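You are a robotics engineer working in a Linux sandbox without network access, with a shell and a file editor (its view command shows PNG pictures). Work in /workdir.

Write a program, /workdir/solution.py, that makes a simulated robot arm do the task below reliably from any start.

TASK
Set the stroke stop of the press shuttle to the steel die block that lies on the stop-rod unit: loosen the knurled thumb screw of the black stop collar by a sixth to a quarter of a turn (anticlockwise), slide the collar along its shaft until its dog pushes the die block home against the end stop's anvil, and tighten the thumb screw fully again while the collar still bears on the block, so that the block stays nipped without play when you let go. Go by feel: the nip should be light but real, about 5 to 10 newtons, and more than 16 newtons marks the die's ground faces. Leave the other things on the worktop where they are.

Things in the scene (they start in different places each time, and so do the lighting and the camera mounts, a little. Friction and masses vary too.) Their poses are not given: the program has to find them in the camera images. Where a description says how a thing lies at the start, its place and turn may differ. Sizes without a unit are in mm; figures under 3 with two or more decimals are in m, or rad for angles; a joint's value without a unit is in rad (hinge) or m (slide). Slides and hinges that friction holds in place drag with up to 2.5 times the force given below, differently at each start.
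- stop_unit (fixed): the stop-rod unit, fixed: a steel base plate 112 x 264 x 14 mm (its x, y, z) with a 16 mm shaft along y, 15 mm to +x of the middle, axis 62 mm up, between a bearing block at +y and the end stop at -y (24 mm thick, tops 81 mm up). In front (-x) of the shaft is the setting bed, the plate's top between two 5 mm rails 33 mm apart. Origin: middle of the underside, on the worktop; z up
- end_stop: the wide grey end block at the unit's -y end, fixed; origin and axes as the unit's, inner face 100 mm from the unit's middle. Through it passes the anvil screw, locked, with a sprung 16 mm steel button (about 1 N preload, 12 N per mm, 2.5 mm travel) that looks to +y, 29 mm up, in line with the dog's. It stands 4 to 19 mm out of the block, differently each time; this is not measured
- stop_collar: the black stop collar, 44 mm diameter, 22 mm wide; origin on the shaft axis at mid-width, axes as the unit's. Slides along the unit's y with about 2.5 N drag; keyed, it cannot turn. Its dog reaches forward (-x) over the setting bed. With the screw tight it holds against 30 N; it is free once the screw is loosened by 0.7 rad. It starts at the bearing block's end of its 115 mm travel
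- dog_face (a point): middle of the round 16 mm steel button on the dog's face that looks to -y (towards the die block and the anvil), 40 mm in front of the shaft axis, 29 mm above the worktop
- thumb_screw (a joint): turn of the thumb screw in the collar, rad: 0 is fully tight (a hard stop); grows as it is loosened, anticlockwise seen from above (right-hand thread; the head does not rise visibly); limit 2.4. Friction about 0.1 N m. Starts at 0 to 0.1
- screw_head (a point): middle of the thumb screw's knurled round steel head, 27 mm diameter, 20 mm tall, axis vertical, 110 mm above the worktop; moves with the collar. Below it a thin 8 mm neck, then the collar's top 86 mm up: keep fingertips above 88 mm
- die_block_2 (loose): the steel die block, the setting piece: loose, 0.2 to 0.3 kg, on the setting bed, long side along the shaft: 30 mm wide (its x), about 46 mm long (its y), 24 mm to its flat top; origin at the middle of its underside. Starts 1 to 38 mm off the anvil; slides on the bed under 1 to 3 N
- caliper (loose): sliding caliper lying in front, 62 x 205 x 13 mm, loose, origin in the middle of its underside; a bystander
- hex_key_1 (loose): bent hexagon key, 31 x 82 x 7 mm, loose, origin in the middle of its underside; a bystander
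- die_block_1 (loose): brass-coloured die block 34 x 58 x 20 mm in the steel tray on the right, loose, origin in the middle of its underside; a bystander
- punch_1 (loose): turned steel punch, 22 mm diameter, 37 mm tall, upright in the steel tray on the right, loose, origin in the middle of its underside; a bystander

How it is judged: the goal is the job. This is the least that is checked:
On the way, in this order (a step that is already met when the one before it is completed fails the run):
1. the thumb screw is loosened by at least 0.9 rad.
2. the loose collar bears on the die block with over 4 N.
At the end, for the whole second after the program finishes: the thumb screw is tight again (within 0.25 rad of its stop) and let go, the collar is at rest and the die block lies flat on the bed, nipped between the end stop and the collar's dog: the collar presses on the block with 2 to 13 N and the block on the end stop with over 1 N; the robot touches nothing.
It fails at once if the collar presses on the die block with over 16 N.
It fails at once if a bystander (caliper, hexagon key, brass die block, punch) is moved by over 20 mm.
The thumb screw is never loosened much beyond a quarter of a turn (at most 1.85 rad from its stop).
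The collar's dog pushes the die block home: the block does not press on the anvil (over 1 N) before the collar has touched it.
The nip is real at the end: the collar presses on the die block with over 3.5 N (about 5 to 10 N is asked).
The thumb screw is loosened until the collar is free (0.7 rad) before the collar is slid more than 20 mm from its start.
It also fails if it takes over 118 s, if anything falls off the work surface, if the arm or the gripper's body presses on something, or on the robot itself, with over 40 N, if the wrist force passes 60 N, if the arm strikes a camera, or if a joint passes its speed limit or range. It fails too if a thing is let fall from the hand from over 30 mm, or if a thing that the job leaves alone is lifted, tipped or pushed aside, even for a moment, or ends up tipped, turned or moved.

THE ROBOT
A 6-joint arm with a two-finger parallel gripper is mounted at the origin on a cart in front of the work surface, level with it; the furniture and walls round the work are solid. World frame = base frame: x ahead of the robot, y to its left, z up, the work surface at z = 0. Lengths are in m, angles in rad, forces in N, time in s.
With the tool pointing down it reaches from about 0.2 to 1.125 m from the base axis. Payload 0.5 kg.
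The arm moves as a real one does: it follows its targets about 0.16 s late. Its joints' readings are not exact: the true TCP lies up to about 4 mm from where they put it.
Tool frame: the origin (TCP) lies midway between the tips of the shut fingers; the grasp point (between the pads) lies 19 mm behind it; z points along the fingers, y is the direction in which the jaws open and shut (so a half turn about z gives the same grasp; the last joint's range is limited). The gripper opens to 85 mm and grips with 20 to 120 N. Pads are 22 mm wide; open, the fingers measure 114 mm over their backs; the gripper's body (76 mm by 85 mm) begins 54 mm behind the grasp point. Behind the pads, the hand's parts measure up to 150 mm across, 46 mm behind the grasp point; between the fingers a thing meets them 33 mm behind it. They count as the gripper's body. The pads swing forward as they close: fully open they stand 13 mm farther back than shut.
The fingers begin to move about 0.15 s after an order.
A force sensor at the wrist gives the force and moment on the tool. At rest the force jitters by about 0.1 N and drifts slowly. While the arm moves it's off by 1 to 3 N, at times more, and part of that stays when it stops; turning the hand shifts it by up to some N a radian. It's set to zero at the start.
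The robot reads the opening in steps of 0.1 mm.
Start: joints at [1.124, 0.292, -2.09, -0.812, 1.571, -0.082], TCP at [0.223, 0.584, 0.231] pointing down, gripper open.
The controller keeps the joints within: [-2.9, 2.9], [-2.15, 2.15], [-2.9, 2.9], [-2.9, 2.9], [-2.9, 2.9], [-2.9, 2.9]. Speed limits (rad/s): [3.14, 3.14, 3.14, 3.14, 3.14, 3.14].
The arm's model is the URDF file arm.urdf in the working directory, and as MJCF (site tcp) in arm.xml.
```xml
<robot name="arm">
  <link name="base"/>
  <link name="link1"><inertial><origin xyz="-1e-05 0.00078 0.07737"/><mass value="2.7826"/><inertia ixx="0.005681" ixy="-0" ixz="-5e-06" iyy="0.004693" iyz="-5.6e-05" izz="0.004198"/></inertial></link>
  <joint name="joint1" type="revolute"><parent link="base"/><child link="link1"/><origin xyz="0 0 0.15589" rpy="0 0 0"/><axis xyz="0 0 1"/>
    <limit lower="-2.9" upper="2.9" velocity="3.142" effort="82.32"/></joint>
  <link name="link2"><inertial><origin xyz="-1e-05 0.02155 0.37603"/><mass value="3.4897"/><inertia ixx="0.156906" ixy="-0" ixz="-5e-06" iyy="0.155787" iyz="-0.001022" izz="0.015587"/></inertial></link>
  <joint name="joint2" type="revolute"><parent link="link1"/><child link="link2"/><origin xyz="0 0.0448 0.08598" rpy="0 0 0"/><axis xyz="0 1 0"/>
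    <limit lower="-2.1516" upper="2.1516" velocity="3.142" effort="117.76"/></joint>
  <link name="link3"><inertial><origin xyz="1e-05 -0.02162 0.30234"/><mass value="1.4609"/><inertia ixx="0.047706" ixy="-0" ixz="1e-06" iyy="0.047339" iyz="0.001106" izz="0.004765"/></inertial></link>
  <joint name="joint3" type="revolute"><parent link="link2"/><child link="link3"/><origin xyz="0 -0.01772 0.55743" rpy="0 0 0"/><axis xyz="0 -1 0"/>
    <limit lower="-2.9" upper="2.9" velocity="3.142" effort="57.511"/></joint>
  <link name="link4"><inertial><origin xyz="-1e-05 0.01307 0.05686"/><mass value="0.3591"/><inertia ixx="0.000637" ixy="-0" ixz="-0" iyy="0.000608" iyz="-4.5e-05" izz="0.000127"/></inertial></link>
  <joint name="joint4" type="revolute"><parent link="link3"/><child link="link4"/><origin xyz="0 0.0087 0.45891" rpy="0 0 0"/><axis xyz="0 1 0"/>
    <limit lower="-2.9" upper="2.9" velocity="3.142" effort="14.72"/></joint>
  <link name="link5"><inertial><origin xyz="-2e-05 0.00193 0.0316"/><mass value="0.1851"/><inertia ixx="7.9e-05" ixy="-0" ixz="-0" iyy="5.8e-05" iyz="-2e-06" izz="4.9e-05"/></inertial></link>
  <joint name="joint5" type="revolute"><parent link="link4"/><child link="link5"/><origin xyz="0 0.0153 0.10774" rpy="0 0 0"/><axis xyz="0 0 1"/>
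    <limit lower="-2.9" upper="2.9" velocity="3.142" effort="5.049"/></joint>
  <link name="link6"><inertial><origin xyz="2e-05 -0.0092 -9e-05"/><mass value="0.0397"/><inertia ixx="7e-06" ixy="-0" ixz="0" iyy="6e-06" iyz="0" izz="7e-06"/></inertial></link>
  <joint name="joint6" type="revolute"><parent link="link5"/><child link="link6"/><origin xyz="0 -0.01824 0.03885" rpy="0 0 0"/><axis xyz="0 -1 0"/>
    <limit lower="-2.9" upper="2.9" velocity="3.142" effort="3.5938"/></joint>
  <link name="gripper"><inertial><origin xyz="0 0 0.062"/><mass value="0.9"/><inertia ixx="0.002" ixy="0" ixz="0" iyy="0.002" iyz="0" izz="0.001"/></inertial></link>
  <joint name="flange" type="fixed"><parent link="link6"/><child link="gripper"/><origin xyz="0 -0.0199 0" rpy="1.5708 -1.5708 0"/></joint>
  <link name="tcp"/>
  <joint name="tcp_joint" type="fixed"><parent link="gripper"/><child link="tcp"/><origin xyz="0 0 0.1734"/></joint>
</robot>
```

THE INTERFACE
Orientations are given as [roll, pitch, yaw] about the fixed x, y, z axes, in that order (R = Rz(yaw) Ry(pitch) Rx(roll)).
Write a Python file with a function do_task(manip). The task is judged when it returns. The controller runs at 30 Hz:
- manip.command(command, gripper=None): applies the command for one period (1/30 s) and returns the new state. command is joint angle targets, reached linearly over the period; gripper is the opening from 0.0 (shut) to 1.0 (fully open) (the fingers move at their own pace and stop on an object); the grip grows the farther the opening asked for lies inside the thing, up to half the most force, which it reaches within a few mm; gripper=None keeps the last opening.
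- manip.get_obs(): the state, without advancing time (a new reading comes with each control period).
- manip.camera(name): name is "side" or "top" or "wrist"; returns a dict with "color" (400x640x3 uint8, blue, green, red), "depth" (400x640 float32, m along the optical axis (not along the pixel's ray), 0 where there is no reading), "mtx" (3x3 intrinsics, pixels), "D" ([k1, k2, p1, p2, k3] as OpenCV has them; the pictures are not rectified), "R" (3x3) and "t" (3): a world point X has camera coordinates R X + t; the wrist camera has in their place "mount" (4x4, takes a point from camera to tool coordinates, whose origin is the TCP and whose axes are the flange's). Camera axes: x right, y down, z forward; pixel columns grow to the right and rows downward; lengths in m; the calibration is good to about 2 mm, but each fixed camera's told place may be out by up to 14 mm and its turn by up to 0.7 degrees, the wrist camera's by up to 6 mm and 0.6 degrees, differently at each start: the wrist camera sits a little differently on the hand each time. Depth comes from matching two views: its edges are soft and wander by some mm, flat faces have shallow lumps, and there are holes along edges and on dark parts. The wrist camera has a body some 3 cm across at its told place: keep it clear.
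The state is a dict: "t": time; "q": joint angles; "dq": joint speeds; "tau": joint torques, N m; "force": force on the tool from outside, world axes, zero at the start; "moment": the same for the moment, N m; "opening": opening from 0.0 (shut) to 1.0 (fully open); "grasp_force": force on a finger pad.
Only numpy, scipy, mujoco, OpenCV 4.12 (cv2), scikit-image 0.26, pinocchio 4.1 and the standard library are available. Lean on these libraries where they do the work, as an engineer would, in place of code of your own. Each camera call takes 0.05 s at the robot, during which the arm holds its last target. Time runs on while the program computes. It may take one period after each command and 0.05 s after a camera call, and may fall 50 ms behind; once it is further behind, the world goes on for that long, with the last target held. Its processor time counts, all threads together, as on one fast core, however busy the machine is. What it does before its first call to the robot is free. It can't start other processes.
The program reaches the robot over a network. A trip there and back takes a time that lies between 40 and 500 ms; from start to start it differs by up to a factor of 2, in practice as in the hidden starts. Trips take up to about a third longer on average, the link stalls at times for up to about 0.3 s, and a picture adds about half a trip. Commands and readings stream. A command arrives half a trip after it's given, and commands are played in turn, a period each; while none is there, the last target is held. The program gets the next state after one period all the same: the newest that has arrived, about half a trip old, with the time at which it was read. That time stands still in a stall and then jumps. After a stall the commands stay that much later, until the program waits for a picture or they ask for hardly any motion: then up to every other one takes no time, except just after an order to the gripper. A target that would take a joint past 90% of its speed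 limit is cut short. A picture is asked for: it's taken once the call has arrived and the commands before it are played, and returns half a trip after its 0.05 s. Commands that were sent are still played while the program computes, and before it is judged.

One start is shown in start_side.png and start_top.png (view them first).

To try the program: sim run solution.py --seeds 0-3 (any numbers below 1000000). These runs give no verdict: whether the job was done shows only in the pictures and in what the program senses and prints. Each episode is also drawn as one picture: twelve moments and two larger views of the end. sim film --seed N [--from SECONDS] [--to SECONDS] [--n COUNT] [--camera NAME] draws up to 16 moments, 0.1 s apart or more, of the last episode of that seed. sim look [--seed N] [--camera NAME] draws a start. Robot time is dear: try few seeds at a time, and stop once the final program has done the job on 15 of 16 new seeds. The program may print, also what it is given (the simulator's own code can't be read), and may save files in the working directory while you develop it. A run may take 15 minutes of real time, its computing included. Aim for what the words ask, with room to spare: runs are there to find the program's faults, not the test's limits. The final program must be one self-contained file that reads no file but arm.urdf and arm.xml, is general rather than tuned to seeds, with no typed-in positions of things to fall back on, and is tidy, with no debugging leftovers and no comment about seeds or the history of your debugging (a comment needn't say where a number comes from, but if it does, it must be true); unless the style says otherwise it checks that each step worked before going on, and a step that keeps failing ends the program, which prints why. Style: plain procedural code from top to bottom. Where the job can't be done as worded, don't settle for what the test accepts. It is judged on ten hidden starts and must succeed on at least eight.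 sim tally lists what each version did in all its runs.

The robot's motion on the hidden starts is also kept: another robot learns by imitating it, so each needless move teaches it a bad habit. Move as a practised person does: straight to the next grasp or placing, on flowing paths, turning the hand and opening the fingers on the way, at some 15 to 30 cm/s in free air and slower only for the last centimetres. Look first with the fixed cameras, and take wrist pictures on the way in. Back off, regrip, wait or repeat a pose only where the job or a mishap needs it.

```bash
cd /workdir; ls -la; cat arm.xml; sim --help; nproc
```

View /workdir/start_side.png

View /workdir/start_top.png

```text
total 748
drwxr-xr-x  3 agent agent   4096 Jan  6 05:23 .
drwxr-xr-x 23 root  root    4096 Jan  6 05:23 ..
-rw-r--r--  1 agent agent   3021 Jan  1  1970 arm.urdf
-rw-r--r--  1 agent agent   2062 Jan  1  1970 arm.xml
drwxr-xr-x  2 agent agent   4096 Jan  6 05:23 pics
-rw-r--r--  1 agent agent 351429 Jan  1  1970 start_side.png
-rw-r--r--  1 agent agent 390660 Jan  1  1970 start_top.png
<mujoco model="arm">
  <compiler angle="radian" eulerseq="XYZ"/>
  <worldbody>
    <body name="link1" pos="0 0 0.15589" euler="0 0 0">
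      <joint name="joint1" axis="0 0 1" range="-2.9 2.9" armature="1.77"/>
      <inertial pos="-1e-05 0.00078 0.07737" mass="2.7826" fullinertia="0.005681 0.004693 0.004198 -0 -5e-06 -5.6e-05"/>
      <body name="link2" pos="0 0.0448 0.08598" euler="0 0 0">
        <joint name="joint2" axis="0 1 0" range="-2.1516 2.1516" armature="2.73"/>
        <inertial pos="-1e-05 0.02155 0.37603" mass="3.4897" fullinertia="0.156906 0.155787 0.015587 -0 -5e-06 -0.001022"/>
        <body name="link3" pos="0 -0.01772 0.55743" euler="0 0 0">
          <joint name="joint3" axis="0 -1 0" range="-2.9 2.9" armature="0.894"/>
          <inertial pos="1e-05 -0.02162 0.30234" mass="1.4609" fullinertia="0.047706 0.047339 0.004765 -0 1e-06 0.001106"/>
          <body name="link4" pos="0 0.0087 0.45891" euler="0 0 0">
            <joint name="joint4" axis="0 1 0" range="-2.9 2.9" armature="0.143"/>
            <inertial pos="-1e-05 0.01307 0.05686" mass="0.3591" fullinertia="0.000637 0.000608 0.000127 -0 -0 -4.5e-05"/>
            <body name="link5" pos="0 0.0153 0.10774" euler="0 0 0">
              <joint name="joint5" axis="0 0 1" range="-2.9 2.9" armature="0.0129"/>
              <inertial pos="-2e-05 0.00193 0.0316" mass="0.1851" fullinertia="7.9e-05 5.8e-05 4.9e-05 -0 -0 -2e-06"/>
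              <body name="link6" pos="0 -0.01824 0.03885" euler="0 0 0">
                <joint name="joint6" axis="0 -1 0" range="-2.9 2.9" armature="0.00587"/>
                <inertial pos="2e-05 -0.0092 -9e-05" mass="0.0397" fullinertia="7e-06 6e-06 7e-06 -0 0 0"/>
                <body name="gripper" pos="0 -0.0199 0" euler="1.5708 -1.5708 0">
                  <inertial pos="0 0 0.062" mass="0.9" diaginertia="0.002 0.002 0.001"/>
                  <site name="tcp" pos="0 0 0.1734"/>
                </body>
              </body>
            </body>
          </body>
        </body>
      </body>
    </body>
  </worldbody>
</mujoco>usage: sim [-h] {run,look,film,tally} ...

positional arguments:
  {run,look,film,tally}

options:
  -h, --help            show this help message and exit
4
```

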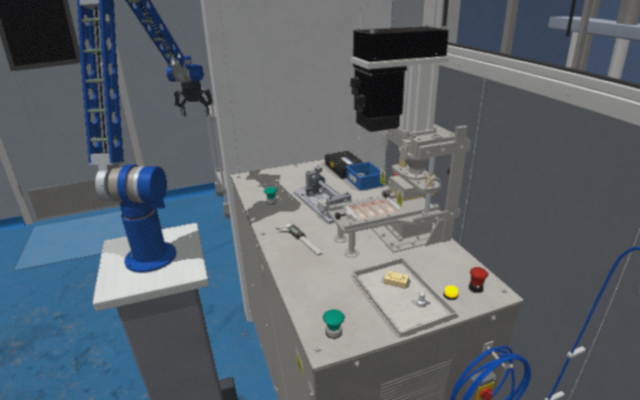

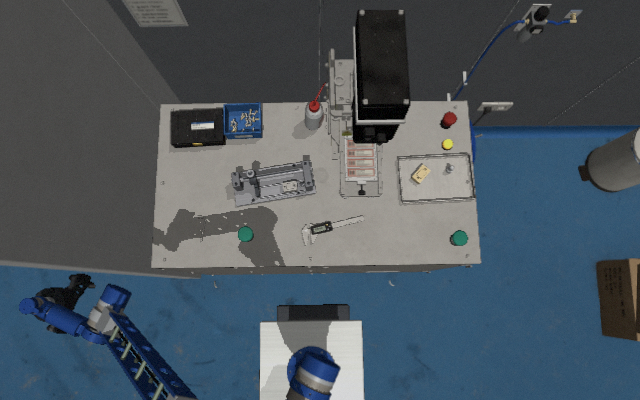

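```bash
cd /workdir; ls pics; for c in run look film tally; do sim $c --help; done; python3 -c "
import cv2
a=cv2.imread('start_top.png');cv2.imwrite('pics/z.png',cv2.resize(a[140:230,210:340],None,fx=8,fy=8,interpolation=cv2.INTER_CUBIC))"
```

View /workdir/pics/z.png

```text
usage: sim run [-h] [--seeds SEEDS] [--film] program

positional arguments:
  program

options:
  -h, --help     show this help message and exit
  --seeds SEEDS
  --film
usage: sim look [-h] [--seed SEED] [--camera CAMERA]

options:
  -h, --help       show this help message and exit
  --seed SEED
  --camera CAMERA
usage: sim film [-h] [--seed SEED] [--from START] [--to STOP] [--n N]
                [--camera CAMERA]

options:
  -h, --help       show this help message and exit
  --seed SEED
  --from START
  --to STOP
  --n N
  --camera CAMERA
usage: sim tally [-h] [program]

positional arguments:
  program

options:
  -h, --help  show this help message and exit
```

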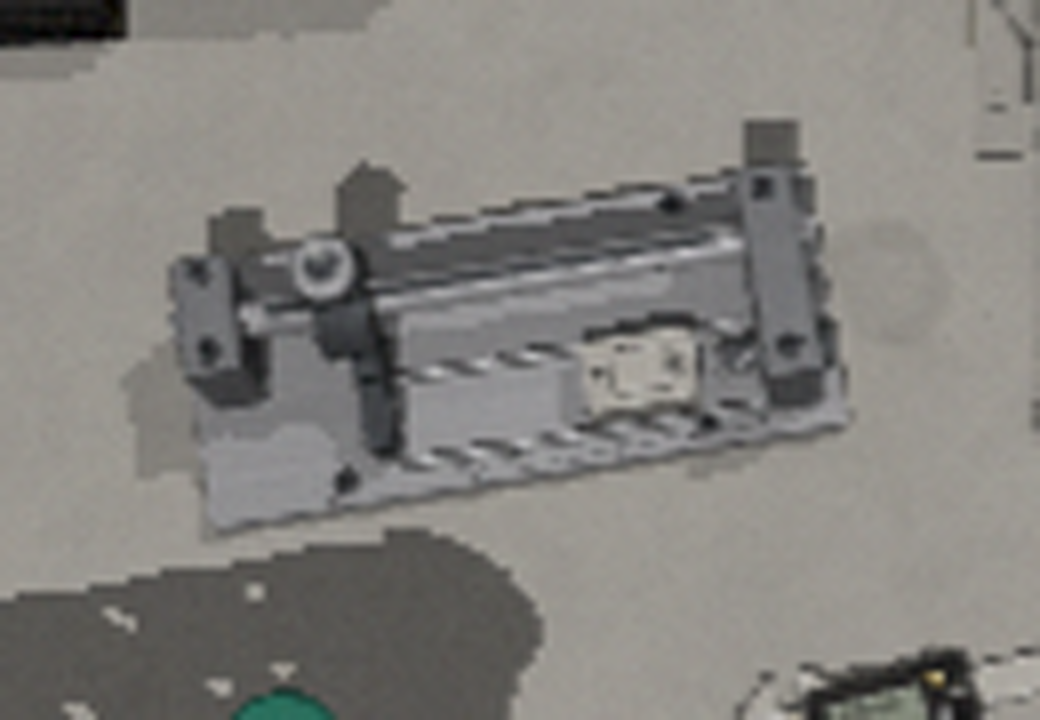

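```bash
cd /workdir; mkdir -p data; for s in 1 2 3 4 5 6; do sim look --seed $s --camera top; done; sim look --seed 1 --camera wrist; ls pics
cat > grab.py <<'E'
import pickle, time, numpy as np
def do_task(manip):
    o=manip.get_obs(); print(o)
    d={n:manip.camera(n) for n in ("top","side","wrist")}
    d['o']=o
    print(manip.get_obs()['t'])
    for n in ("top","side","wrist"): print(n,{k:v for k,v in d[n].items() if k not in('color','depth')})
    pickle.dump(d,open('data/start_%d.pkl'%int(time.time()*1000),'wb'))
E
sim run grab.py --seeds 0-3; ls data pics
```

```text
picture: /workdir/pics/look_1.png
picture: /workdir/pics/look_2.png
picture: /workdir/pics/look_3.png
picture: /workdir/pics/look_4.png
picture: /workdir/pics/look_5.png
picture: /workdir/pics/look_6.png
picture: /workdir/pics/look_7.png
look_1.png
look_2.png
look_3.png
look_4.png
look_5.png
look_6.png
look_7.png
z.png
seed 0: ran (3.06 s)
  peaks (forces smoothed over 0.04 s; joint_speed as a share of its limit): {'wrist_N': 0.17, 'joint_speed': 0.0}
  printed:
    {'t': 0.0, 'q': array([ 1.12418286,  0.29267841, -2.09161596, -0.81105444,  1.57080163,
           -0.08184534]), 'dq': array([ 0.00033308,  0.00038738, -0.00217253,  0.00068739, -0.00130371,
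           -0.00035717]), 'tau': array([ 6.38925748e-03, -1.75595831e+01,  1.33066542e+01, -1.76594060e+00,
           -4.26660178e-03,  3.17852312e-03]), 'force': array([0., 0., 0.]), 'moment': array([-5.47648114e-05, -7.70558392e-04,  4.66118785e-04]), 'grasp_force': 0.0, 'opening': 1.0000936768149882}
    1.575
    top {'mtx': array([[437.44232047,   0.        , 319.29126064],
           [  0.        , 437.44232047, 202.49258068],
           [  0.        ,   0.        ,   1.        ]]), 'D': array([-0.02041522,  0.        ,  0.        ,  0.        ,  0.        ]), 'R': array([[-0.00310877, -0.99999364,  0.00174604],
           [-0.9819498 ,  0.00272245, -0.18912214],
           [ 0.18911619, -0.00230246, -0.98195202]]), 't': array([-0.00772311,  0.5432301 ,  1.30566203])}
    side {'mtx': array([[415.48010868,   0.        , 320.99843494],
           [  0.        , 415.48010868, 200.21013016],
           [  0.        ,   0.        ,   1.        ]]), 'D': array([-0.08204582,  0.        ,  0.        ,  0.        ,  0.        ]), 'R': array([[ 0.93665469, -0.34919074, -0.02727296],
           [-0.18362556, -0.42325573, -0.88720699],
           [ 0.29826103,  0.8360146 , -0.46056481]]), 't': array([-0.48767089,  0.15892605,  1.22623048])}
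    wrist {'mtx': array([[311.21470551,   0.        , 322.89919698],
           [  0.        , 311.21470551, 195.28317788],
           [  0.        ,   0.        ,   1.        ]]), 'D': array([-0.05493572,  0.        ,  0.        ,  0.        ,  0.        ]), 'mount': array([[ 1.51499689e-04, -9.61622503e-01, -2.74375909e-01,
             7.01606143e-02],
           [ 9.99999966e-01,  2.04159494e-04, -1.63369590e-04,
             4.41887714e-03],
           [ 2.13116321e-04, -2.74375875e-01,  9.61622501e-01,
            -1.42821911e-01],
           [ 0.00000000e+00,  0.00000000e+00,  0.00000000e+00,
             1.00000000e+00]])}
seed 1: ran (3.9 s)
  peaks (forces smoothed over 0.04 s; joint_speed as a share of its limit): {'wrist_N': 0.17, 'joint_speed': 0.0}
  printed:
    {'t': 0.0, 'q': array([ 1.12420393,  0.29269772, -2.09164534, -0.81107541,  1.57080758,
           -0.08178962]), 'dq': array([-0.00023966,  0.00079112, -0.00205038,  0.00099762,  0.00029004,
            0.0003655 ]), 'tau': array([ 8.10557927e-03, -1.75699617e+01,  1.33105715e+01, -1.76476521e+00,
            4.47939205e-03,  7.38304208e-03]), 'force': array([0., 0., 0.]), 'moment': array([0.00893121, 0.0059538 , 0.00336538]), 'grasp_force': 0.0, 'opening': 1.0000936768149882}
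    2.3167
    top {'mtx': array([[437.44232047,   0.        , 319.29126064],
           [  0.        , 437.44232047, 202.49258068],
           [  0.        ,   0.        ,   1.        ]]), 'D': array([-0.02041522,  0.        ,  0.        ,  0.        ,  0.        ]), 'R': array([[-0.01876788, -0.99982238, -0.00172339],
           [-0.98599758,  0.01879398, -0.16569718],
           [ 0.16570014, -0.00141053, -0.98617517]]), 't': array([-0.00630933,  0.50042169,  1.30920401])}
    side {'mtx': array([[415.48010868,   0.        , 320.99843494],
           [  0.        , 415.48010868, 200.21013016],
           [  0.        ,   0.        ,   1.        ]]), 'D': array([-0.08204582,  0.        ,  0.        ,  0.        ,  0.        ]), 'R': array([[ 0.94097035, -0.33828261, -0.01181861],
           [-0.17649239, -0.46054075, -0.86991531],
           [ 0.28883427,  0.82065041, -0.4930595 ]]), 't': array([-0.5016466 ,  0.13010983,  1.23588915])}
    wrist {'mtx': array([[311.21470551,   0.        , 322.89919698],
           [  0.        , 311.21470551, 195.28317788],
           [  0.        ,   0.        ,   1.        ]]), 'D': array([-0.05493572,  0.        ,  0.        ,  0.        ,  0.        ]), 'mount': array([[ 1.51499689e-04, -9.61622503e-01, -2.74375909e-01,
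             7.01606244e-02],
           [ 9.99999966e-01,  2.04159494e-04, -1.63369590e-04,
             4.42034274e-03],
           [ 2.13116321e-04, -2.74375875e-01,  9.61622501e-01,
            -1.42828028e-01],
           [ 0.00000000e+00,  0.00000000e+00,  0.00000000e+00,
             1.00000000e+00]])}
seed 2: ran (3.43 s)
  peaks (forces smoothed over 0.04 s; joint_speed as a share of its limit): {'wrist_N': 0.17, 'joint_speed': 0.0}
  printed:
    {'t': 0.0, 'q': array([ 1.12423229,  0.29269844, -2.09163179, -0.8110564 ,  1.57078466,
           -0.08177272]), 'dq': array([-0.00034294,  0.00027401, -0.00081644,  0.00133092, -0.00011128,
           -0.00096617]), 'tau': array([ 6.41769014e-03, -1.75769383e+01,  1.33063449e+01, -1.76609838e+00,
           -3.54843836e-03, -5.68853999e-03]), 'force': array([0., 0., 0.]), 'moment': array([-0.0001371 ,  0.00129751,  0.00097844]), 'grasp_force': 0.0, 'opening': 1.0000936768149882}
    1.875
    top {'mtx': array([[437.44232047,   0.        , 319.29126064],
           [  0.        , 437.44232047, 202.49258068],
           [  0.        ,   0.        ,   1.        ]]), 'D': array([-0.02041522,  0.        ,  0.        ,  0.        ,  0.        ]), 'R': array([[-0.03021767, -0.99948914, -0.01040887],
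           [-0.98164101,  0.03163694, -0.1880958 ],
           [ 0.18832901,  0.00453396, -0.98209553]]), 't': array([-0.00236047,  0.53105052,  1.33587336])}
    side {'mtx': array([[415.48010868,   0.        , 320.99843494],
           [  0.        , 415.48010868, 200.21013016],
           [  0.        ,   0.        ,   1.        ]]), 'D': array([-0.08204582,  0.        ,  0.        ,  0.        ,  0.        ]), 'R': array([[ 0.94170622, -0.33618446, -0.01301537],
           [-0.16314374, -0.42247444, -0.89157135],
           [ 0.29423378,  0.84172166, -0.4526932 ]]), 't': array([-0.50548671,  0.18459193,  1.2262762 ])}
    wrist {'mtx': array([[311.21470551,   0.        , 322.89919698],
           [  0.        , 311.21470551, 195.28317788],
           [  0.        ,   0.        ,   1.        ]]), 'D': array([-0.05493572,  0.        ,  0.        ,  0.        ,  0.        ]), 'mount': array([[ 1.51499689e-04, -9.61622503e-01, -2.74375909e-01,
             7.01545264e-02],
           [ 9.99999966e-01,  2.04159494e-04, -1.63369590e-04,
             4.41697737e-03],
           [ 2.13116321e-04, -2.74375875e-01,  9.61622501e-01,
            -1.42832782e-01],
           [ 0.00000000e+00,  0.00000000e+00,  0.00000000e+00,
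             1.00000000e+00]])}
seed 3: ran (3.47 s)
  peaks (forces smoothed over 0.04 s; joint_speed as a share of its limit): {'wrist_N': 0.17, 'joint_speed': 0.0}
  printed:
    {'t': 0.0, 'q': array([ 1.12421185,  0.29269465, -2.09165283, -0.8110588 ,  1.57083594,
           -0.08180072]), 'dq': array([-0.00047934,  0.00105893, -0.00125249,  0.00149578, -0.00077674,
           -0.00077167]), 'tau': array([-2.06613513e-04, -1.75886597e+01,  1.33045619e+01, -1.75721891e+00,
            1.86402995e-04, -1.12235202e-03]), 'force': array([0., 0., 0.]), 'moment': array([-0.00703105,  0.00110126,  0.00535994]), 'grasp_force': 0.0, 'opening': 1.0000936768149882}
    1.9417
    top {'mtx': array([[437.44232047,   0.        , 319.29126064],
           [  0.        , 437.44232047, 202.49258068],
           [  0.        ,   0.        ,   1.        ]]), 'D': array([-0.02041522,  0.        ,  0.        ,  0.        ,  0.        ]), 'R': array([[-1.20105738e-02, -9.99927759e-01, -4.71427611e-04],
           [-9.84942938e-01,  1.19118969e-02, -1.72468882e-01],
           [ 1.72462038e-01, -1.60712093e-03, -9.85014854e-01]]), 't': array([-0.02107017,  0.52231631,  1.33497977])}
    side {'mtx': array([[415.48010868,   0.        , 320.99843494],
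           [  0.        , 415.48010868, 200.21013016],
           [  0.        ,   0.        ,   1.        ]]), 'D': array([-0.08204582,  0.        ,  0.        ,  0.        ,  0.        ]), 'R': array([[ 0.9423041 , -0.33335367,  0.03063198],
           [-0.13356981, -0.45831097, -0.87869799],
           [ 0.30695617,  0.82390921, -0.47639429]]), 't': array([-0.50890538,  0.12623715,  1.22735562])}
    wrist {'mtx': array([[311.21470551,   0.        , 322.89919698],
           [  0.        , 311.21470551, 195.28317788],
           [  0.        ,   0.        ,   1.        ]]), 'D': array([-0.05493572,  0.        ,  0.        ,  0.        ,  0.        ]), 'mount': array([[ 1.51499689e-04, -9.61622503e-01, -2.74375909e-01,
             7.01580750e-02],
           [ 9.99999966e-01,  2.04159494e-04, -1.63369590e-04,
             4.41797031e-03],
           [ 2.13116321e-04, -2.74375875e-01,  9.61622501e-01,
            -1.42826053e-01],
           [ 0.00000000e+00,  0.00000000e+00,  0.00000000e+00,
             1.00000000e+00]])}
4 run
data:
start_1799213093345.pkl
start_1799213093568.pkl
start_1799213093770.pkl
start_1799213093916.pkl

pics:
look_1.png
look_2.png
look_3.png
look_4.png
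look_5.png
look_6.png
look_7.png
z.png
```

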